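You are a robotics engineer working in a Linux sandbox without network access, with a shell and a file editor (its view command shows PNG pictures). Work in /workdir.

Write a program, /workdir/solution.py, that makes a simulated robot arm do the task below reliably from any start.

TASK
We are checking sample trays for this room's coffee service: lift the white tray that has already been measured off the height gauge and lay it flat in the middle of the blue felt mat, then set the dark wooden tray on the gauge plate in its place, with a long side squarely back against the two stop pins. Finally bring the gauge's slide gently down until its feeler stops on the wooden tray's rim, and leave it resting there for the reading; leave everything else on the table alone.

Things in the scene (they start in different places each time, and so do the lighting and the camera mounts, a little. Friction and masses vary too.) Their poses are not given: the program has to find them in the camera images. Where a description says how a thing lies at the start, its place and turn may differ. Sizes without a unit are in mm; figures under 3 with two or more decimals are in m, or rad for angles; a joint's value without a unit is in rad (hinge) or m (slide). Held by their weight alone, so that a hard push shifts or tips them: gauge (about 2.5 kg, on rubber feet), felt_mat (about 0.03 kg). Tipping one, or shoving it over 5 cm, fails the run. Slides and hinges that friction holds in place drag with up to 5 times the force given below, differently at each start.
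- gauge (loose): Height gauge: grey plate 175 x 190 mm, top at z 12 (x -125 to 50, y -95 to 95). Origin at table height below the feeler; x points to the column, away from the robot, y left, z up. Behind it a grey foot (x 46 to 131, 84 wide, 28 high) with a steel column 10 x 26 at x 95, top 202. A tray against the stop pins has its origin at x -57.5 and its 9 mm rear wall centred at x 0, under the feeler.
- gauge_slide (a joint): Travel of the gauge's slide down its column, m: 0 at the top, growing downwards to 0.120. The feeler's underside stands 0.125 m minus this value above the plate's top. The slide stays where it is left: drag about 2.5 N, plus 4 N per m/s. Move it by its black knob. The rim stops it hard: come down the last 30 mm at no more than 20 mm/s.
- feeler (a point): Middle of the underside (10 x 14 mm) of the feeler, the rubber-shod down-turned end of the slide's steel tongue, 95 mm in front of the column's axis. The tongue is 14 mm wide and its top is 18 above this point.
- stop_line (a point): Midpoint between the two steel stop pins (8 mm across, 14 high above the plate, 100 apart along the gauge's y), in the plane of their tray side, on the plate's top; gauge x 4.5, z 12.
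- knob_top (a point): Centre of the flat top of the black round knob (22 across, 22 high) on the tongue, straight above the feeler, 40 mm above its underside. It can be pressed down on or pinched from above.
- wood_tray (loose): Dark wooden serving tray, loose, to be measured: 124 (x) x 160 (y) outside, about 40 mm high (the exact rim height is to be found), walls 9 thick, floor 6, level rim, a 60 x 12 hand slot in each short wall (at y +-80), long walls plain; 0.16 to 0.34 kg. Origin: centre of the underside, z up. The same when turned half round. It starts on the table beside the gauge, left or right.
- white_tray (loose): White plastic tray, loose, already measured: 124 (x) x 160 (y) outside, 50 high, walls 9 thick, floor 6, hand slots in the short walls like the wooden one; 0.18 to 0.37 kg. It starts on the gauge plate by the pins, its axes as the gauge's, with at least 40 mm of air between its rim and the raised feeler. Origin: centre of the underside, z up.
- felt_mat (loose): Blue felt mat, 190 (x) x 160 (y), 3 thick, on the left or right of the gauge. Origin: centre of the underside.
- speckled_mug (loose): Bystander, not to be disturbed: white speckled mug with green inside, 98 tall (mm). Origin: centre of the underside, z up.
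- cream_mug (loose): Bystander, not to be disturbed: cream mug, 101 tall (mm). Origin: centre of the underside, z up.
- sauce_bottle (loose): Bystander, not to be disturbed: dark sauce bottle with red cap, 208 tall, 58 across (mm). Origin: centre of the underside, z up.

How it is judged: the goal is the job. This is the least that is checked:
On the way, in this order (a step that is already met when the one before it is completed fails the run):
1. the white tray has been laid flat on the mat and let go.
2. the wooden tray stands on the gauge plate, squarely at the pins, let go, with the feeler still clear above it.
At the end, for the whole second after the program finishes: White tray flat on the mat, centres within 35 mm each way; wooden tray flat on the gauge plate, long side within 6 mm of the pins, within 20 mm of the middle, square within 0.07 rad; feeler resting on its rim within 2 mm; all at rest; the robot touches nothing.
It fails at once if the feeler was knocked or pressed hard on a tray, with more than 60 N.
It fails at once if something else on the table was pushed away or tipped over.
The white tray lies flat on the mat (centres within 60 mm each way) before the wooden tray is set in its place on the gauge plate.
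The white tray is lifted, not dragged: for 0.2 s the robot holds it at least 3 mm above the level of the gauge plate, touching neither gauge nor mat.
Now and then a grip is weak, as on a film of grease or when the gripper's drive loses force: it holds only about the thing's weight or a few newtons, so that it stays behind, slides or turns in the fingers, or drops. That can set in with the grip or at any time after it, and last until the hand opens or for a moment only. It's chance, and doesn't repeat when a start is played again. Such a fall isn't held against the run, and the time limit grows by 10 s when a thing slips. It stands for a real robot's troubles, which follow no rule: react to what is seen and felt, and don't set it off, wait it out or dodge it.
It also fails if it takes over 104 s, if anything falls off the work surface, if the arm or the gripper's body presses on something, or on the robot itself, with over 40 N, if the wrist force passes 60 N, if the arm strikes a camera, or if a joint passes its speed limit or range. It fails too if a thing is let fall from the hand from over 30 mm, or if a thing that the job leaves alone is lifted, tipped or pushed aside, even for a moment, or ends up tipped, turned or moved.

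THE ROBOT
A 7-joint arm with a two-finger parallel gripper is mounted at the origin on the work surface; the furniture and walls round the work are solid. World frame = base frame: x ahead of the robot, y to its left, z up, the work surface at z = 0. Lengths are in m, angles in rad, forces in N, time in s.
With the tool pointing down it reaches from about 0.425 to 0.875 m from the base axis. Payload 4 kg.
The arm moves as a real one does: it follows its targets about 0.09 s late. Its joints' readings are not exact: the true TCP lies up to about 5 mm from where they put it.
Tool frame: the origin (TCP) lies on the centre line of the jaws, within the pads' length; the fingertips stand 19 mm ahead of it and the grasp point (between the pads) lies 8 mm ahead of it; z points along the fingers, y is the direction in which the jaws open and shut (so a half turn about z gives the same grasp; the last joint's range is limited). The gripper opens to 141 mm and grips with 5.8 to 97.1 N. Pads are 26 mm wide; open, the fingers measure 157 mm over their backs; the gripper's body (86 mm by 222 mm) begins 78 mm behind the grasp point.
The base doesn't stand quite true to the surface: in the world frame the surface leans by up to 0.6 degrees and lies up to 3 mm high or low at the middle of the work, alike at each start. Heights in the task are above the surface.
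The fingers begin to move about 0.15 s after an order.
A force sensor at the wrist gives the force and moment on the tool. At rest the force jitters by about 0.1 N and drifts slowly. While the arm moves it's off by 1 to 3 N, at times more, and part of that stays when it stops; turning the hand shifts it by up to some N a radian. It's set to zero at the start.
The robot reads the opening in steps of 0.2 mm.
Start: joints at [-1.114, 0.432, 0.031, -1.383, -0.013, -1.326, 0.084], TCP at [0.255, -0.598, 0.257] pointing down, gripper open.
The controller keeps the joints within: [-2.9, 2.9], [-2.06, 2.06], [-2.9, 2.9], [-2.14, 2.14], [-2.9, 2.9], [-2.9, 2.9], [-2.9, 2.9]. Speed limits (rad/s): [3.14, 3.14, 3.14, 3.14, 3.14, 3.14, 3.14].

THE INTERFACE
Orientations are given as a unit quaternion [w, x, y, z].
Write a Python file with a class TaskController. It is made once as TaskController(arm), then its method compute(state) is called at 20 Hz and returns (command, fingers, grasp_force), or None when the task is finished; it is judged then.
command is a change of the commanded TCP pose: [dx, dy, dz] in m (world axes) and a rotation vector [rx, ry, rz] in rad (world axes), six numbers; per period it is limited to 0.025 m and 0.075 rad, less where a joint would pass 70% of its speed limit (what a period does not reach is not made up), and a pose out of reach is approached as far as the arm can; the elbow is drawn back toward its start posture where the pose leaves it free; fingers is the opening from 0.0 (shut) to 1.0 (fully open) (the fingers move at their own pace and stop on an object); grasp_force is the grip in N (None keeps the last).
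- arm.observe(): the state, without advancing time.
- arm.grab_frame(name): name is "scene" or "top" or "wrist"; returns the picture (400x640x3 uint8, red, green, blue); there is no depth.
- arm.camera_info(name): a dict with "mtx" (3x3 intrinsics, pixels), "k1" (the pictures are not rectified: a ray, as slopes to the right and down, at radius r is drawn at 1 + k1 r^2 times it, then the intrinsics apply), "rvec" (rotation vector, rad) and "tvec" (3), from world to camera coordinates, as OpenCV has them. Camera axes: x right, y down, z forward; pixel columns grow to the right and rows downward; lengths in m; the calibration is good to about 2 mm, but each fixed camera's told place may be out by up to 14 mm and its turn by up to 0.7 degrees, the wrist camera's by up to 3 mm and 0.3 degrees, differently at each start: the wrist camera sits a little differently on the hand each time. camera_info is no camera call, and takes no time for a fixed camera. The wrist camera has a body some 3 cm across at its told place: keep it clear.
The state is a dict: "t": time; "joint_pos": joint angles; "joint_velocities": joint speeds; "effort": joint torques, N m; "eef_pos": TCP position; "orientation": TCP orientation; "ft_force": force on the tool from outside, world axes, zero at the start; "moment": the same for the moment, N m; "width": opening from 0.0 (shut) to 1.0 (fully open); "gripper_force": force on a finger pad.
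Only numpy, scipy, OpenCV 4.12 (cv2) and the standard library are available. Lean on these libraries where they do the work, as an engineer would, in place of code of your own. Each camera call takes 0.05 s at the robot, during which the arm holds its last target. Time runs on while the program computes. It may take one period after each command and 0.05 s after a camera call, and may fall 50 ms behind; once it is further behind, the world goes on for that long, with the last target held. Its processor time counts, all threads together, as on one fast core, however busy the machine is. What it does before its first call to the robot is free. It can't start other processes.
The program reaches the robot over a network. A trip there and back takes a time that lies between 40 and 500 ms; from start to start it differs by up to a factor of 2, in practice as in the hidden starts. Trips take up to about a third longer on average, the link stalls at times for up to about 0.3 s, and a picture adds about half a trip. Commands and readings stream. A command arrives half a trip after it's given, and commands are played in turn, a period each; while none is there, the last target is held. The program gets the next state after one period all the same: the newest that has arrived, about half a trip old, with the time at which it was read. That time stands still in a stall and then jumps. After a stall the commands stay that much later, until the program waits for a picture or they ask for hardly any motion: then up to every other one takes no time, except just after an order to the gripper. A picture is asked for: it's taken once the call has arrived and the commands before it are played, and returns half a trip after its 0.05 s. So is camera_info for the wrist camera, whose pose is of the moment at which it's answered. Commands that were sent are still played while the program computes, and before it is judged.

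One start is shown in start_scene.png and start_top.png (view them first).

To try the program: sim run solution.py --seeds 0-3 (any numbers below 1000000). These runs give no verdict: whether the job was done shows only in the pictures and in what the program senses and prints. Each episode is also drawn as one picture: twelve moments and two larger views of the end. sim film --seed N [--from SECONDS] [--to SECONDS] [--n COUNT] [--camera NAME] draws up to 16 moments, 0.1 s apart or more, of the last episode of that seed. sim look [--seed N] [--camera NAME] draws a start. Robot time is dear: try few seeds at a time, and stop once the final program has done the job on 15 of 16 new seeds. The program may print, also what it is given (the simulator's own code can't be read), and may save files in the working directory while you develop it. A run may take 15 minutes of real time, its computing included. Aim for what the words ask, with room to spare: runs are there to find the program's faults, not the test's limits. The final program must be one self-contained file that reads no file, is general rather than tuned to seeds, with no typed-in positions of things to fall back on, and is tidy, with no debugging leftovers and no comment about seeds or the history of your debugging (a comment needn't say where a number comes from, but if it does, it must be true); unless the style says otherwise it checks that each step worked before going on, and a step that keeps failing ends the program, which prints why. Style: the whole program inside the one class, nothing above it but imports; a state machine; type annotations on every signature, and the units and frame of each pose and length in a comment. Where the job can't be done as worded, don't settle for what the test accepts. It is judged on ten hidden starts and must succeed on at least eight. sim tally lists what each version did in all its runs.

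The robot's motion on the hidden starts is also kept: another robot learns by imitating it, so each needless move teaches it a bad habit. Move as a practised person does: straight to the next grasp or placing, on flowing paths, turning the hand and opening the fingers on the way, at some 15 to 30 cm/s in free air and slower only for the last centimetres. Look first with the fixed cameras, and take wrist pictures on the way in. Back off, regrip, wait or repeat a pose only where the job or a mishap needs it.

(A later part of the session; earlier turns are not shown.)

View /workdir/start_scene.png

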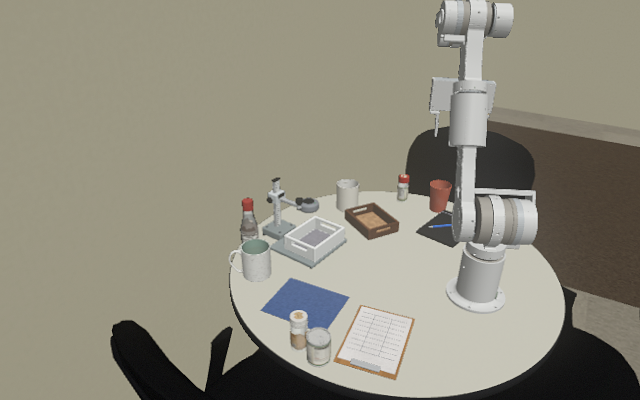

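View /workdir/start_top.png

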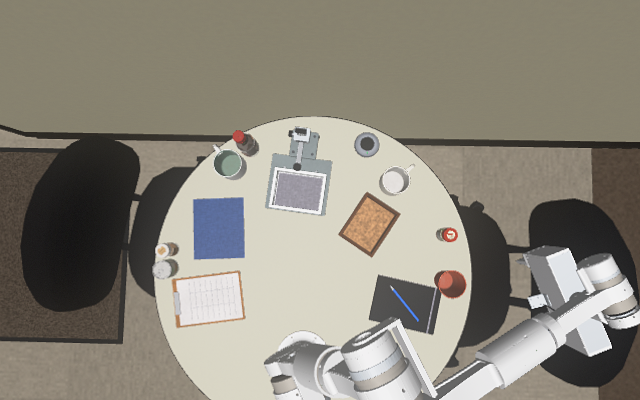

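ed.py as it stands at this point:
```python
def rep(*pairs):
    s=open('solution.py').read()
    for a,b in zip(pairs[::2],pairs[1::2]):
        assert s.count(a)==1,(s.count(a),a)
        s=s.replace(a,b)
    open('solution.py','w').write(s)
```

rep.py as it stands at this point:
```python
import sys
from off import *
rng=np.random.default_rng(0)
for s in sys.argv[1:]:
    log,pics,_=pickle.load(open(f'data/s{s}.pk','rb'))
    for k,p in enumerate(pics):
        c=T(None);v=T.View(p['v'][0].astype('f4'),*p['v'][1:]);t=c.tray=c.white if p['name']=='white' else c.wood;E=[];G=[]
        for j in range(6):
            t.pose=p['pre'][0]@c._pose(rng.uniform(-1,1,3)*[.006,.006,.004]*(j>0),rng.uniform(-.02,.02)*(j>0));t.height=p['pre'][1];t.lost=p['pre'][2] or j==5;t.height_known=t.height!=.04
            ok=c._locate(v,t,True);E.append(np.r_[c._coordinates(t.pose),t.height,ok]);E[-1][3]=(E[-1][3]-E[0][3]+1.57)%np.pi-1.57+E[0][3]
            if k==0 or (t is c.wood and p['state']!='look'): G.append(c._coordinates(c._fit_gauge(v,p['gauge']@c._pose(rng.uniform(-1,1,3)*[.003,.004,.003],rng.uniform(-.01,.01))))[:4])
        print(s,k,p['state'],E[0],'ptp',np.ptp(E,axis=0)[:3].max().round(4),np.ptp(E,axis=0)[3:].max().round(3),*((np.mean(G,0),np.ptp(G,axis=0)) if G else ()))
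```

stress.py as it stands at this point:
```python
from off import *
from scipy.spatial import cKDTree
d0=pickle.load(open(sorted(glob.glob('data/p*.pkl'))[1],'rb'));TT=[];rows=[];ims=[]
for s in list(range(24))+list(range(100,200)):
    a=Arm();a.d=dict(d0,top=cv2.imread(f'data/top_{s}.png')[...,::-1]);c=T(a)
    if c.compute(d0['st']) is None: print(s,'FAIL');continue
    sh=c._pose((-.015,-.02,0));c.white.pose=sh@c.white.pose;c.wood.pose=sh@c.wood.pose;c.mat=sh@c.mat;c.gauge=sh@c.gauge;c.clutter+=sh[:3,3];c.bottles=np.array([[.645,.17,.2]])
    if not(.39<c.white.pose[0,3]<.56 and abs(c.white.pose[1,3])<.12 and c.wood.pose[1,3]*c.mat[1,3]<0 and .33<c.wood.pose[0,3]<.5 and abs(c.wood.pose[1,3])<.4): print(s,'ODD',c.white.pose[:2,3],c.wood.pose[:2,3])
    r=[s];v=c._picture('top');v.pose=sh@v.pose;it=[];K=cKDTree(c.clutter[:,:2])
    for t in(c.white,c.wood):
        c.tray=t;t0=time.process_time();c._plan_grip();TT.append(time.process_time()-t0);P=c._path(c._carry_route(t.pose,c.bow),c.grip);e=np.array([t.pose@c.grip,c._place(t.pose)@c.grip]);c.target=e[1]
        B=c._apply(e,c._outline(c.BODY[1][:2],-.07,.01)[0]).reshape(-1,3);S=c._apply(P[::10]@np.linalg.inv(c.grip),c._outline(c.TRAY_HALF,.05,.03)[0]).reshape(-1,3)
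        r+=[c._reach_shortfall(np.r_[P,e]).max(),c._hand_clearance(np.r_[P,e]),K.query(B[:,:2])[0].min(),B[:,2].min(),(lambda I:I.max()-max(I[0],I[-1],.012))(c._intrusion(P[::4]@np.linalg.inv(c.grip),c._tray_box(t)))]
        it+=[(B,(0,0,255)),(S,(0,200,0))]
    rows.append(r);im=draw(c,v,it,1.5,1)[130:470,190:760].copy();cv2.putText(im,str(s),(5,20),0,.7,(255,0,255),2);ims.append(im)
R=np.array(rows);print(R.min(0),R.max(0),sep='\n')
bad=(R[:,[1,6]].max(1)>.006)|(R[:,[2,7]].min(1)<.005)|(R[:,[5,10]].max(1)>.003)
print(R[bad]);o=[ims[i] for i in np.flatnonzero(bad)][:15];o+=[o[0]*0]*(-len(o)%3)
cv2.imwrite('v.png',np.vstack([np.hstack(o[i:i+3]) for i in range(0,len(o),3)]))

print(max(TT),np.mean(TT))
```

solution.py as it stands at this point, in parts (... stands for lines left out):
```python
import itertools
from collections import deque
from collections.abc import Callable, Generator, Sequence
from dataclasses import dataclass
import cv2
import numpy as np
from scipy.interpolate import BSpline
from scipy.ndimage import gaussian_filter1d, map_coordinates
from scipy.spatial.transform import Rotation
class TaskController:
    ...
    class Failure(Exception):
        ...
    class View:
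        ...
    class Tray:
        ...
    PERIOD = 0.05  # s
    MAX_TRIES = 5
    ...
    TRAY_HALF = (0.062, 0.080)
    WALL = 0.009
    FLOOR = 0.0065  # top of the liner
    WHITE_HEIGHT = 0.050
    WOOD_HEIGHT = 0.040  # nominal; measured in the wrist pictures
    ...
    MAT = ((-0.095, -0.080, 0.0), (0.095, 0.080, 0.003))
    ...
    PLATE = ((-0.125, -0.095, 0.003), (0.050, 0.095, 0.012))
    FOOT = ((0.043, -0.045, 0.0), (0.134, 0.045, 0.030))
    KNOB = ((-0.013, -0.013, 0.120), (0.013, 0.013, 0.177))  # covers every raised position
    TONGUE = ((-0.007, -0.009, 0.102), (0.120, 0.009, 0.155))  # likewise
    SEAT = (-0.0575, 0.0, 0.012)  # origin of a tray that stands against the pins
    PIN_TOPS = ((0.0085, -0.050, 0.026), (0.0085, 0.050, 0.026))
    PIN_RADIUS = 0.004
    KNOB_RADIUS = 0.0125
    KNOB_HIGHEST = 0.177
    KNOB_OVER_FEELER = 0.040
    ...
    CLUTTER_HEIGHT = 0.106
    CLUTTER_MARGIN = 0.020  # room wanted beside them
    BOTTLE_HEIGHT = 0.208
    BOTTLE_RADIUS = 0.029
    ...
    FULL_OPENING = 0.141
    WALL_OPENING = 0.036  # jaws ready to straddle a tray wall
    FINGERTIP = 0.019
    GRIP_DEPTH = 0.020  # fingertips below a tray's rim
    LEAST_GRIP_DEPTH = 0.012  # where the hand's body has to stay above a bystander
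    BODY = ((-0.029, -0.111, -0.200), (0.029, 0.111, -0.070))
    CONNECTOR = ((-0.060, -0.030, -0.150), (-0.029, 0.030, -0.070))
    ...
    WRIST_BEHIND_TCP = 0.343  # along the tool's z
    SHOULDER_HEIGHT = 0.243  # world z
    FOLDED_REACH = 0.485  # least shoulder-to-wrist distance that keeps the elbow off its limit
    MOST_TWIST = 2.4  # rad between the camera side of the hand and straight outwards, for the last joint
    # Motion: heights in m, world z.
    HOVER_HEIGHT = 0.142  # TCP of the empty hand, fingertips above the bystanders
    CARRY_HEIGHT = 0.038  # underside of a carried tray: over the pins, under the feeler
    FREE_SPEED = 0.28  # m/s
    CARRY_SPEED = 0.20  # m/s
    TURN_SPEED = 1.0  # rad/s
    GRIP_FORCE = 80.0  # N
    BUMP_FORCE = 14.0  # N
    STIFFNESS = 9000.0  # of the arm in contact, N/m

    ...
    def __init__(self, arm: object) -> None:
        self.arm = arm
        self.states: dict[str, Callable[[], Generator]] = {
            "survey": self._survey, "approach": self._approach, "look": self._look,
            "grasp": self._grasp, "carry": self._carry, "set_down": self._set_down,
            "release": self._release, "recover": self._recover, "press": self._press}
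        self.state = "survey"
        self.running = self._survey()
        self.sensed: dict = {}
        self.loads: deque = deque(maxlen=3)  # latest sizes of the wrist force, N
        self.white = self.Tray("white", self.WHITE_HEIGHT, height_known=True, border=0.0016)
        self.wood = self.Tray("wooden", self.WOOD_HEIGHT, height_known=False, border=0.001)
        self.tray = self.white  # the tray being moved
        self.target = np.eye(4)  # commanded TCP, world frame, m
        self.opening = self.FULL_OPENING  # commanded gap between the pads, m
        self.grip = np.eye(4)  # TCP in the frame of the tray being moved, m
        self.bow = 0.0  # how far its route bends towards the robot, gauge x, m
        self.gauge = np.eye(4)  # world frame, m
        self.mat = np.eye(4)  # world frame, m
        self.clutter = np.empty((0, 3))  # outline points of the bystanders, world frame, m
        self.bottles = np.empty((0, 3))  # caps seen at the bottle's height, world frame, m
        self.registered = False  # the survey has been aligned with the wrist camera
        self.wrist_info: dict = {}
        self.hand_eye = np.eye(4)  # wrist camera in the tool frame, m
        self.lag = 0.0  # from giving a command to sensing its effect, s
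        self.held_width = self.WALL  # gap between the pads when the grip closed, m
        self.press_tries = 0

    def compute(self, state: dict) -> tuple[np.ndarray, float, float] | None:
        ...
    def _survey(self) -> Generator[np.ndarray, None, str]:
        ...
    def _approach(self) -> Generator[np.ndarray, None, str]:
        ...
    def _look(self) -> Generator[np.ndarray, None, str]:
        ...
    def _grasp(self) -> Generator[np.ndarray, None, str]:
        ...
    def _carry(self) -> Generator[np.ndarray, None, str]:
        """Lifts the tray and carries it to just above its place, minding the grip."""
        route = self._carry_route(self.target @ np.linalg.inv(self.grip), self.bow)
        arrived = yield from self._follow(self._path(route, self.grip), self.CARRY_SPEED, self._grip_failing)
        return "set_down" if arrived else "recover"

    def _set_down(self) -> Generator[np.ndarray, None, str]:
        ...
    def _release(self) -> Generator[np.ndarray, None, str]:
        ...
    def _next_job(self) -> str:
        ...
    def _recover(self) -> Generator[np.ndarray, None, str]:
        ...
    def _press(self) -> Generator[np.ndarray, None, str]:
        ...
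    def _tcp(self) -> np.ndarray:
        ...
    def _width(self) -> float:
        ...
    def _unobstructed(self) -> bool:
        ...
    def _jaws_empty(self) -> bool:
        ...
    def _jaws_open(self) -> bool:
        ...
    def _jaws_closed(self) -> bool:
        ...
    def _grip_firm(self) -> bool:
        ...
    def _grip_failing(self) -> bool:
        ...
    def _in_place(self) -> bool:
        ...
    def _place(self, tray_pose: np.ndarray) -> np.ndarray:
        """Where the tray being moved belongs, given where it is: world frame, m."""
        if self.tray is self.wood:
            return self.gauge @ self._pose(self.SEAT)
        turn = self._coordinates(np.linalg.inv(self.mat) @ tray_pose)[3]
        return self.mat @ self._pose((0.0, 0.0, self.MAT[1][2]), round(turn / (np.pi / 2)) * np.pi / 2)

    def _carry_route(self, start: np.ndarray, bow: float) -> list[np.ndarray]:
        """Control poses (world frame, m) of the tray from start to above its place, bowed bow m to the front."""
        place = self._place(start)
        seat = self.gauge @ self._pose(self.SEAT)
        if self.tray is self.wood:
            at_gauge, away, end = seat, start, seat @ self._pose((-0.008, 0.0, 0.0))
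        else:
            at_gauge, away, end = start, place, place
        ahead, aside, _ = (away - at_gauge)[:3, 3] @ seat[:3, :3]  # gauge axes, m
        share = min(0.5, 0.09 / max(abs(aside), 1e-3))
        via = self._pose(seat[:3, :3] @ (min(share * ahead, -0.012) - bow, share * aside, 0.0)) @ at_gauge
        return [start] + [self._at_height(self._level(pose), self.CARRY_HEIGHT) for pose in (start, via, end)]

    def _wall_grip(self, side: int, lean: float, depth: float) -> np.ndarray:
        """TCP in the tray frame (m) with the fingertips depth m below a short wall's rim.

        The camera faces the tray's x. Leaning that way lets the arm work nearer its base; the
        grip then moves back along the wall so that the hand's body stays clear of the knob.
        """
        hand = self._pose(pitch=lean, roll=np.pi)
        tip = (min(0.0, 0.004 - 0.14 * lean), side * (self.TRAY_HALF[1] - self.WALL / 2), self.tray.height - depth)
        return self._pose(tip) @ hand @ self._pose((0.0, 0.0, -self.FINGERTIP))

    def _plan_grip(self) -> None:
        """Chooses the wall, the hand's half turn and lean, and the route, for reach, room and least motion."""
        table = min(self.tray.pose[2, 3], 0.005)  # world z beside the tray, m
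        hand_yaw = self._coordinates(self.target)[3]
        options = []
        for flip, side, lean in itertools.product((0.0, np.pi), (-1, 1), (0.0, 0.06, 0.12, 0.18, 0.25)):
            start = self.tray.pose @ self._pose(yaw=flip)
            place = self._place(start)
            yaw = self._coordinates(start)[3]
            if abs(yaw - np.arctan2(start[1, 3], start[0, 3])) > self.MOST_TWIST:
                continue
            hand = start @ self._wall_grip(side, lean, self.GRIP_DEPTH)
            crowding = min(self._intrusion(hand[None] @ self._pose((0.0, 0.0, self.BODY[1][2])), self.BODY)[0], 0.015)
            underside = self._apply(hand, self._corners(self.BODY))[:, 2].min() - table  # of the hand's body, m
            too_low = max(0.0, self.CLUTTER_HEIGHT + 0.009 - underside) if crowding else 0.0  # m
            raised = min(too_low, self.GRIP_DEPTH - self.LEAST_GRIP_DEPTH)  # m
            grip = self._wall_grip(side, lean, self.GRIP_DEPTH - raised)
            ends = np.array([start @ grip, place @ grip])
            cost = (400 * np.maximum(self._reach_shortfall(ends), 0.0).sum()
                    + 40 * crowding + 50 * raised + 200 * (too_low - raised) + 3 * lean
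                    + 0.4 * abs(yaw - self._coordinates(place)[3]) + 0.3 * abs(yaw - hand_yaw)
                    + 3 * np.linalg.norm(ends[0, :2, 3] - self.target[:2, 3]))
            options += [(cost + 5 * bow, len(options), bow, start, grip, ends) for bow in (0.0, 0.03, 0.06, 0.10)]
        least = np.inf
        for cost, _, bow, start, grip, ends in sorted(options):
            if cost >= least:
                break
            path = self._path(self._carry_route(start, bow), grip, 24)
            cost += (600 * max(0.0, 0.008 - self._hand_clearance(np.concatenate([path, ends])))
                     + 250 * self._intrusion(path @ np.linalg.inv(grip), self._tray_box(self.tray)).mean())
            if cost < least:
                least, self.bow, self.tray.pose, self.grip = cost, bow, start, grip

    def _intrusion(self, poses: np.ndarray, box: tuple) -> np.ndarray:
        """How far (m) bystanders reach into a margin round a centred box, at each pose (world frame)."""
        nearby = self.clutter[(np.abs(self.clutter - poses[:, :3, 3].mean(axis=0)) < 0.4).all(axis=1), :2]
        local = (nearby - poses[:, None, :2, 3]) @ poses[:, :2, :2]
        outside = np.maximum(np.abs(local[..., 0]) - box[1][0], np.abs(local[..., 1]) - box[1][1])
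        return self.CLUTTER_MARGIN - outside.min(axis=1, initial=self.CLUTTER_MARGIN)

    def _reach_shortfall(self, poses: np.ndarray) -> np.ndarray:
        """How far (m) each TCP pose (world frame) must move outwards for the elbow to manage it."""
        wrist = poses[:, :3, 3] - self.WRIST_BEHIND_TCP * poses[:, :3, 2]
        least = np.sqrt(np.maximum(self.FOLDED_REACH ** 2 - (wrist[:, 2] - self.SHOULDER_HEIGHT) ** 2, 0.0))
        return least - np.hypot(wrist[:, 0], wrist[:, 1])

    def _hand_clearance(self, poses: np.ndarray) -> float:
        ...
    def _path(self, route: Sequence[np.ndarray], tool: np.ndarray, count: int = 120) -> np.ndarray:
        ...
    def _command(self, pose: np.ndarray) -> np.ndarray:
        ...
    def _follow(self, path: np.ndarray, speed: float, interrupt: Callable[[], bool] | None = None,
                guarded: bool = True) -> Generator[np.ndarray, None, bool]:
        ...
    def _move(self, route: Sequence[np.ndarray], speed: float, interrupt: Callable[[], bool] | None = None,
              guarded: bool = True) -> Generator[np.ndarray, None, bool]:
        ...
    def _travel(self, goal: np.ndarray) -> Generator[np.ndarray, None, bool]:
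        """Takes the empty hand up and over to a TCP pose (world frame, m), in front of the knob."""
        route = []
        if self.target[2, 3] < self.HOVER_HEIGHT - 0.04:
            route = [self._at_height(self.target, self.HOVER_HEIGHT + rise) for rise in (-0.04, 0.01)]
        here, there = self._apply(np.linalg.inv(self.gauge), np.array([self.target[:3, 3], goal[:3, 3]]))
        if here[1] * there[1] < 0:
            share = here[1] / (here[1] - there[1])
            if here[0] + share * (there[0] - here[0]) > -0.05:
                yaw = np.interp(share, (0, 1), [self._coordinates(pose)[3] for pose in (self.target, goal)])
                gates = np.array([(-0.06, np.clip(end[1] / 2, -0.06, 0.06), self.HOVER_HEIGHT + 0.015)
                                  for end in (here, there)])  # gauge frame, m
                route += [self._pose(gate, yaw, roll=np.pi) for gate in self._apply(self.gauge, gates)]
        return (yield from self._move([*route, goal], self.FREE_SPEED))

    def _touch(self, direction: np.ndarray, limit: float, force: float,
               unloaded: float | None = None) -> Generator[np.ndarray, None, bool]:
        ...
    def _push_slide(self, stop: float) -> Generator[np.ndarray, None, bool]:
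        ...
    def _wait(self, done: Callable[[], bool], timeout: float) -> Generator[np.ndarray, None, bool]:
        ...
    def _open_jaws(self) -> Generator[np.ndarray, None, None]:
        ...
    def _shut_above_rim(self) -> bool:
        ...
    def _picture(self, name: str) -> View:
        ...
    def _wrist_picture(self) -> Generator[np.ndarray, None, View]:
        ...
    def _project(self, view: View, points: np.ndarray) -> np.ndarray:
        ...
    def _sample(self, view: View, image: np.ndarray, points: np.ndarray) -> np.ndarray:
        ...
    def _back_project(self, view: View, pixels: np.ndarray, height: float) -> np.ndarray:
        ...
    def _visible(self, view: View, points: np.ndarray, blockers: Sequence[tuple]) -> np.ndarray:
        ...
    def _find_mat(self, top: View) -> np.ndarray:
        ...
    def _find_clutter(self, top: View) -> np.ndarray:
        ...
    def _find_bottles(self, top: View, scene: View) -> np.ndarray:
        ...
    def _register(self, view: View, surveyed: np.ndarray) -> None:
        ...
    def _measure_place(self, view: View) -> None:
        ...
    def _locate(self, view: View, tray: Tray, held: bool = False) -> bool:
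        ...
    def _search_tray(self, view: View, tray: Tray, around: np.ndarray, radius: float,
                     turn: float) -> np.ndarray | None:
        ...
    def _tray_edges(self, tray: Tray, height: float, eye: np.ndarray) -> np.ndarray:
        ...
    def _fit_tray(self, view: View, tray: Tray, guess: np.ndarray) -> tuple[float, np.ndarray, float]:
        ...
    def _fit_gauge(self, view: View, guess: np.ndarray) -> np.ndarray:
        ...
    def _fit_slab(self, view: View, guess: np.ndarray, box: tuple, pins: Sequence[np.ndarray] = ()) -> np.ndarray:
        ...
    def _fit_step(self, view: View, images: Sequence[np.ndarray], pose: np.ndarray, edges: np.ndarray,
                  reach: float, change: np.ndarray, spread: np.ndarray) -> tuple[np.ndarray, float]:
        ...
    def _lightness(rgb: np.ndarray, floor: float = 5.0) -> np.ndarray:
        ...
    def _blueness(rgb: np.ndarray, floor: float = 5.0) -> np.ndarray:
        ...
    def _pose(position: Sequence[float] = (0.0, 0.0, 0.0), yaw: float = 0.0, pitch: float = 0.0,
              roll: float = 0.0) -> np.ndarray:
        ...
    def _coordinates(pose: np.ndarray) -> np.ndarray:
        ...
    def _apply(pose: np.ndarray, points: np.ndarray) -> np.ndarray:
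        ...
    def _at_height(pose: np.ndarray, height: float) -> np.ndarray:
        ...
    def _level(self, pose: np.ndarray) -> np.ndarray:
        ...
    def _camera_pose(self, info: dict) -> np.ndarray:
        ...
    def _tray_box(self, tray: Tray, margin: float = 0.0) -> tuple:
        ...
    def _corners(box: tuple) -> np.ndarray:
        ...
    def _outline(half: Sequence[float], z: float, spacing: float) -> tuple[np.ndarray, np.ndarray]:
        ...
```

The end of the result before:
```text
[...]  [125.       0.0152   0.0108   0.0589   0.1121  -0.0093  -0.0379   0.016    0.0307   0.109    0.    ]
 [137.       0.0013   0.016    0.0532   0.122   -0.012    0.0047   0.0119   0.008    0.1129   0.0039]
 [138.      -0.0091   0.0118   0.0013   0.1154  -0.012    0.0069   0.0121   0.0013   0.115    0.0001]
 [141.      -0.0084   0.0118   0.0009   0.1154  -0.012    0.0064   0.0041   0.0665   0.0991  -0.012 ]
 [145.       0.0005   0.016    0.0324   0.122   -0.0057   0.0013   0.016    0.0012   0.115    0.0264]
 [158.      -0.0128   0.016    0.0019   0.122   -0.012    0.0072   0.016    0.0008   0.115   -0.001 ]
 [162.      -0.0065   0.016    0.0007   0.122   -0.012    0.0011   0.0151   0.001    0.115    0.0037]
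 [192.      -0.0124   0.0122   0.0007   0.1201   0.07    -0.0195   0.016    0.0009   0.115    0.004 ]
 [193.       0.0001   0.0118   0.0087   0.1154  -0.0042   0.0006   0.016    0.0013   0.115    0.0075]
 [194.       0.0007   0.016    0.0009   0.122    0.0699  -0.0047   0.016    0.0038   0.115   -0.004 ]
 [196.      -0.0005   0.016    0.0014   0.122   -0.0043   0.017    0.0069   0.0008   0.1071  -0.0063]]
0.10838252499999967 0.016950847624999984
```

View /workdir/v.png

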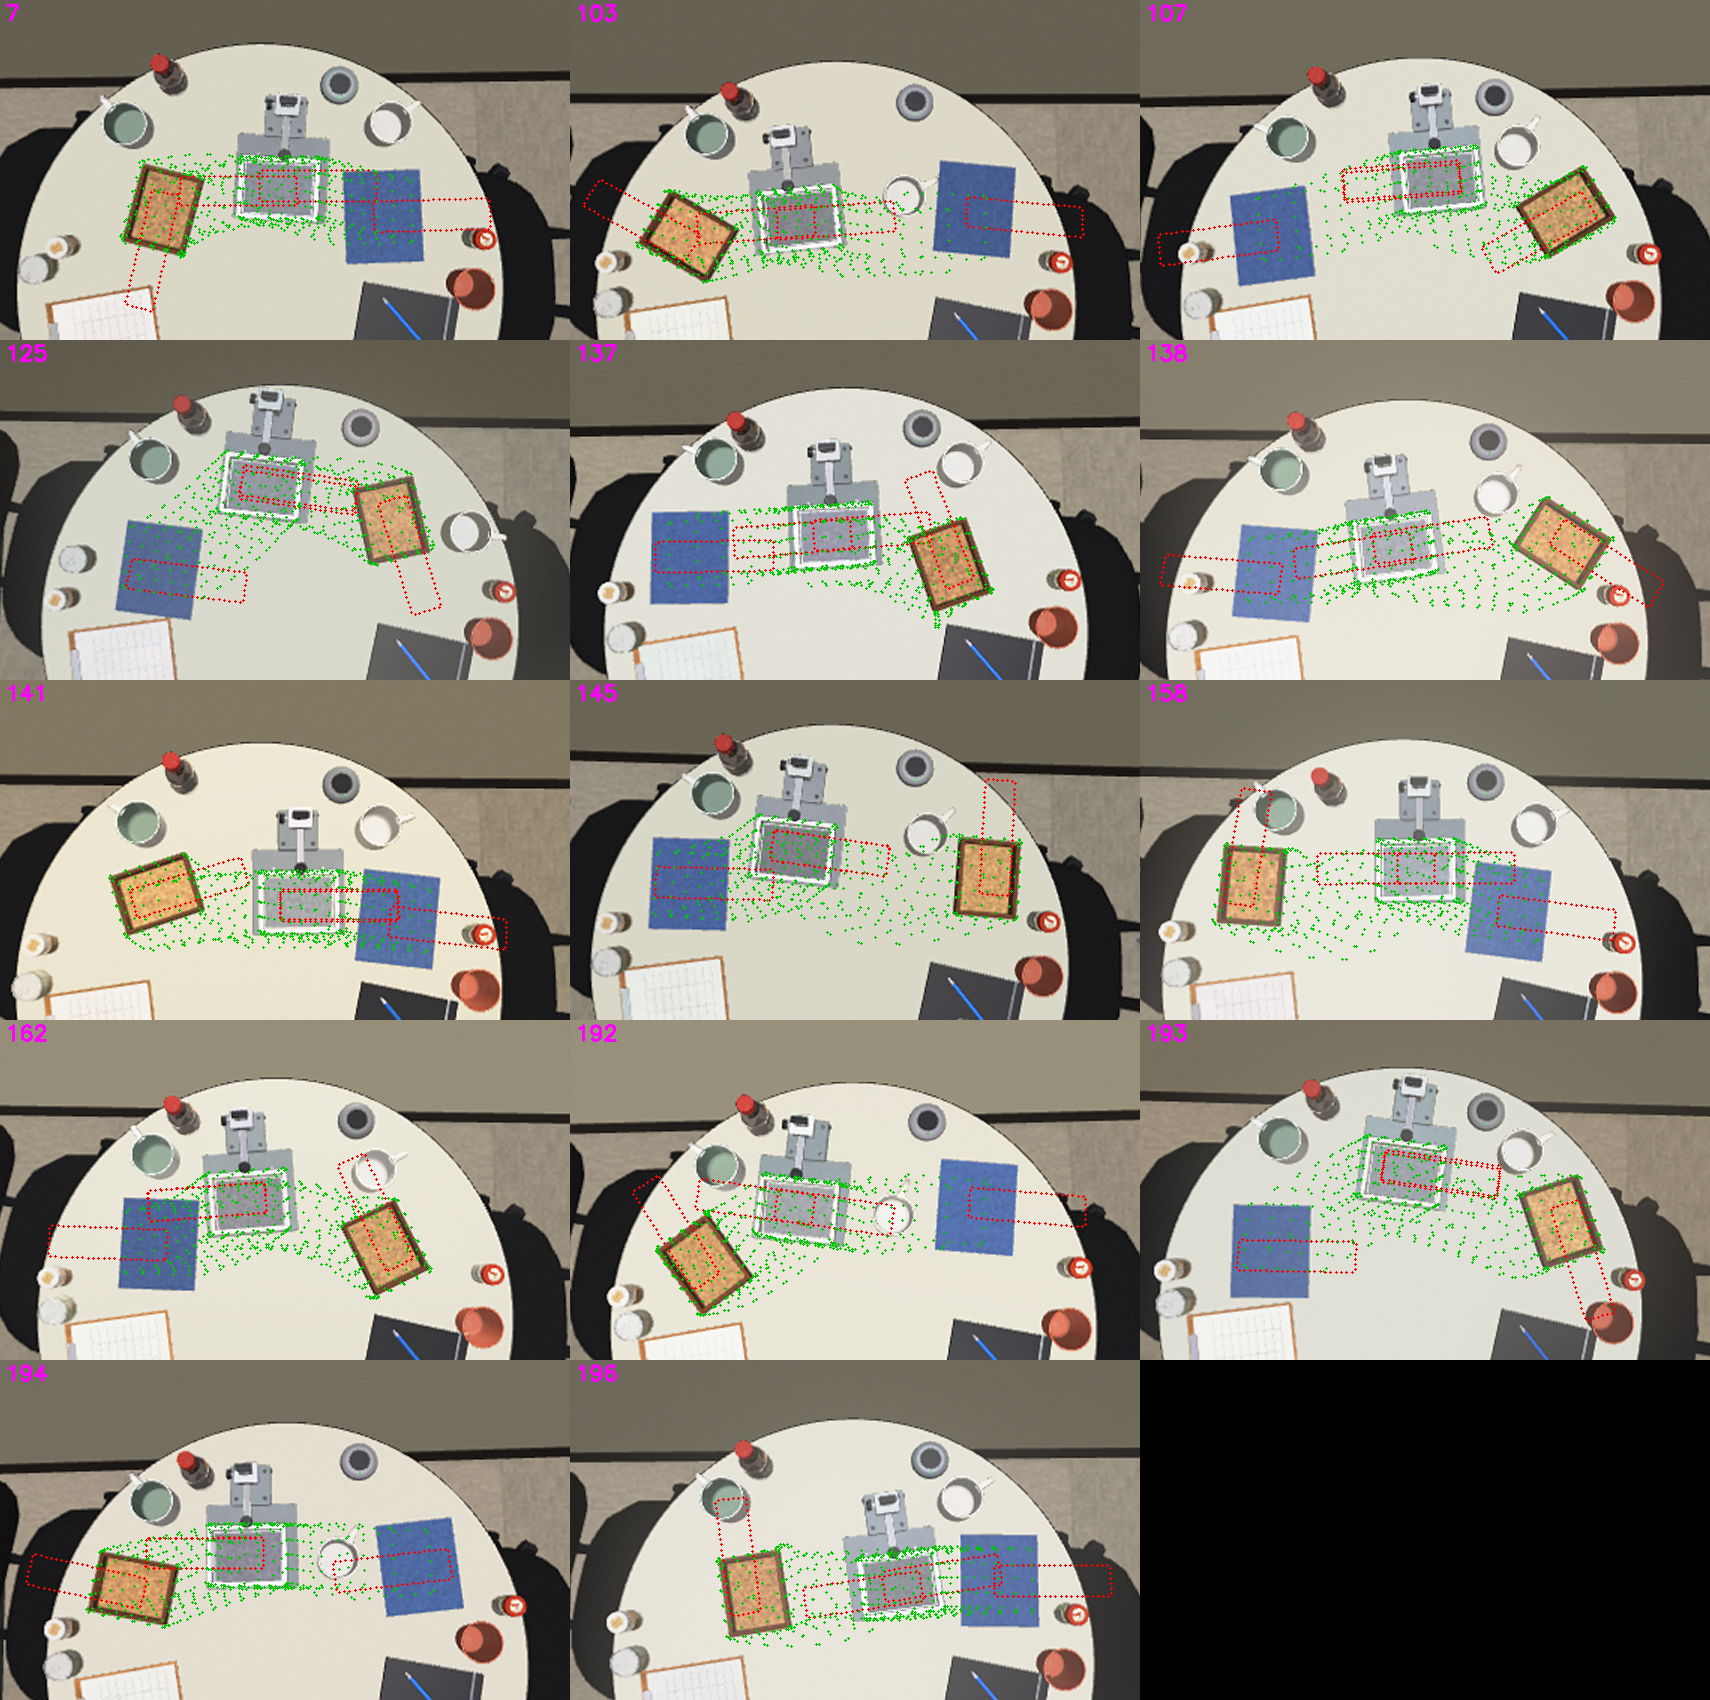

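```bash
cd /workdir; python3 - <<'E'
from ed import rep
s=open('solution.py').read()
def part(a,b): return s[s.index(a):s.index(b)]
rep(part('    def _carry_route','    def _wall_grip'),'''    def _carry_route(self, start: np.ndarray, bow: float, over: bool) -> list[np.ndarray]:
        """Control poses (world frame, m) of the tray from start to just above its place.

        The route keeps low and bends bow m towards the robot, or, to pass over the bystanders,
        changes height that far in front of its position under the feeler.
        """
        seat = self.gauge @ self._pose(self.SEAT)
        onto_gauge = self.tray is self.wood
        end = seat @ self._pose((-0.008, 0.0, 0.0)) if onto_gauge else self._place(start)
        at_gauge, away = (end, start) if onto_gauge else (start, end)
        span = (away - at_gauge)[:3, 3]  # world frame, m
        low, high = self.CARRY_HEIGHT, self.CLUTTER_HEIGHT + 0.03  # world z, m
        if over:
            out = self._pose(-bow * seat[:3, 0]) @ at_gauge
            stations = [(out, low), (out, high - 0.035), (out, high), (self._pose(0.3 * span) @ out, high),
                        (self._pose(-0.2 * span) @ away, high), (away, high), (away, high - 0.035)]
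        else:
            ahead, aside, _ = span @ seat[:3, :3]  # gauge axes, m
            share = min(0.5, 0.09 / max(abs(aside), 1e-3))
            via = seat[:3, :3] @ (min(share * ahead, -0.012) - bow, share * aside, 0.0)  # world axes, m
            stations = [(self._pose(via) @ at_gauge, low)]
        stations = [(start, low), *(stations[::-1] if onto_gauge else stations), (end, low)]
        return [start] + [self._at_height(self._level(pose), height) for pose, height in stations]

''',part('            options += [(cost','    def _reach_shortfall'),'''            options += [(cost + 6 * bow + 1.2 * over, len(options), (bow, over), start, grip, ends)
                        for bow, over in self.DETOURS]
        least = np.inf
        for cost, _, detour, start, grip, ends in sorted(options):
            if cost >= least:
                break
            path = np.concatenate([self._path(self._carry_route(start, *detour), grip, 30), ends[1:]])
            cost += self._path_cost(path, grip)
            if cost < least:
                least, self.detour, self.tray.pose, self.grip = cost, detour, start, grip

    def _path_cost(self, path: np.ndarray, grip: np.ndarray) -> float:
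        """Penalty for want of reach or room along TCP poses (world frame, m); grip is in the tray frame."""
        trays, box = path @ np.linalg.inv(grip), self._tray_box(self.tray)
        gaps = self._clutter_gaps(trays[trays[:, 2, 3] < self.CLUTTER_HEIGHT + 0.015], box)
        wanted = np.minimum(self.CLUTTER_MARGIN, np.minimum(gaps[0], gaps[-1]))  # m; the ends are given
        knob = self._apply(self.gauge, np.linspace((0.0, 0.0, 0.112), (0.0, 0.0, self.KNOB_HIGHEST), 5))
        knob = self._apply(np.linalg.inv(trays), knob)  # axis of feeler and knob, tray frame, m
        clearance = np.linalg.norm(knob - np.clip(knob, *box), axis=-1).min() - self.KNOB_RADIUS  # m
        return (250 * (wanted - gaps.min(axis=0)).max(initial=0.0)
                + 700 * max(0.0, 0.008 - min(clearance, self._hand_clearance(path)))
                + 300 * max(0.0, self._reach_shortfall(path).max() - 0.003))

    def _clutter_gaps(self, poses: np.ndarray, box: tuple) -> np.ndarray:
        """Level gaps (m) from a centred box at each pose (world frame; rows) to nearby bystander outlines."""
        nearby = self.clutter[(np.abs(self.clutter - poses[:, :3, 3].mean(axis=0)) < 0.4).all(axis=1), :2]
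        local = (nearby - poses[:, None, :2, 3]) @ poses[:, :2, :2]
        return np.maximum(np.abs(local[..., 0]) - box[1][0], np.abs(local[..., 1]) - box[1][1])

''',part('            crowding = min','            underside = self._apply'),'''            gaps = self._clutter_gaps(hand[None] @ self._pose((0.0, 0.0, self.BODY[1][2])), self.BODY)
            crowding = min(self.CLUTTER_MARGIN - gaps.min(initial=self.CLUTTER_MARGIN), 0.015)  # m
''',', self.bow)',', *self.detour)',
"self.bow = 0.0  # how far its route bends towards the robot, gauge x, m","self.detour = self.DETOURS[0]  # the route chosen for it",
'    FREE_SPEED','    DETOURS = ((0.0, False), (0.03, False), (0.07, False), (0.032, True))  # (bow m, over): see _carry_route\n    FREE_SPEED',
'50, 110)','30, 70)')
t=open('stress.py').read()
t=t.replace(',c.bow)',',*c.detour);OV.append(c.detour[1])').replace('TT=[]','OV=[];TT=[]').replace('(lambda I:I.max()-max(I[0],I[-1],.012))(c._intrusion(P[::4]@np.linalg.inv(c.grip),c._tray_box(t)))','(lambda g:(np.minimum(.02,np.minimum(g[0],g[-1]))-g.min(0)).max())((lambda Q:c._clutter_gaps(Q[Q[:,2,3]<.115],c._tray_box(t)))(np.r_[P,e[1:]]@np.linalg.inv(c.grip)))').replace('max(1)>.003)','max(1)>.006)').replace('it=[]','it=[(c.clutter,(255,0,0))]').replace('bad=','bad=np.isin(R[:,0],[103,192,194,145,23])|')+'\nprint(np.reshape(OV,(-1,2)).mean(0),[R[np.array(OV[k::2]),0] for k in(0,1)])'
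open('stress.py','w').write(t)
w=open('wrap.txt').read().replace("'lean',","s.detour,'lean',");open('wrap.txt','w').write(w)
E
OPENBLAS_NUM_THREADS=1 python3 stress.py
```

View /workdir/v.png

```text
  File "/workdir/stress.py", line 11
    c.tray=t;t0=time.process_time();c._plan_grip();TT.append(time.process_time()-t0);P=c._path(c._carry_route(t.pose,*c.detour);OV.append(c.detour[1]),c.grip);e=np.array([t.pose@c.grip,c._place(t.pose)@c.grip]);c.target=e[1]
                                                                                                                               ^
SyntaxError: invalid syntax
```

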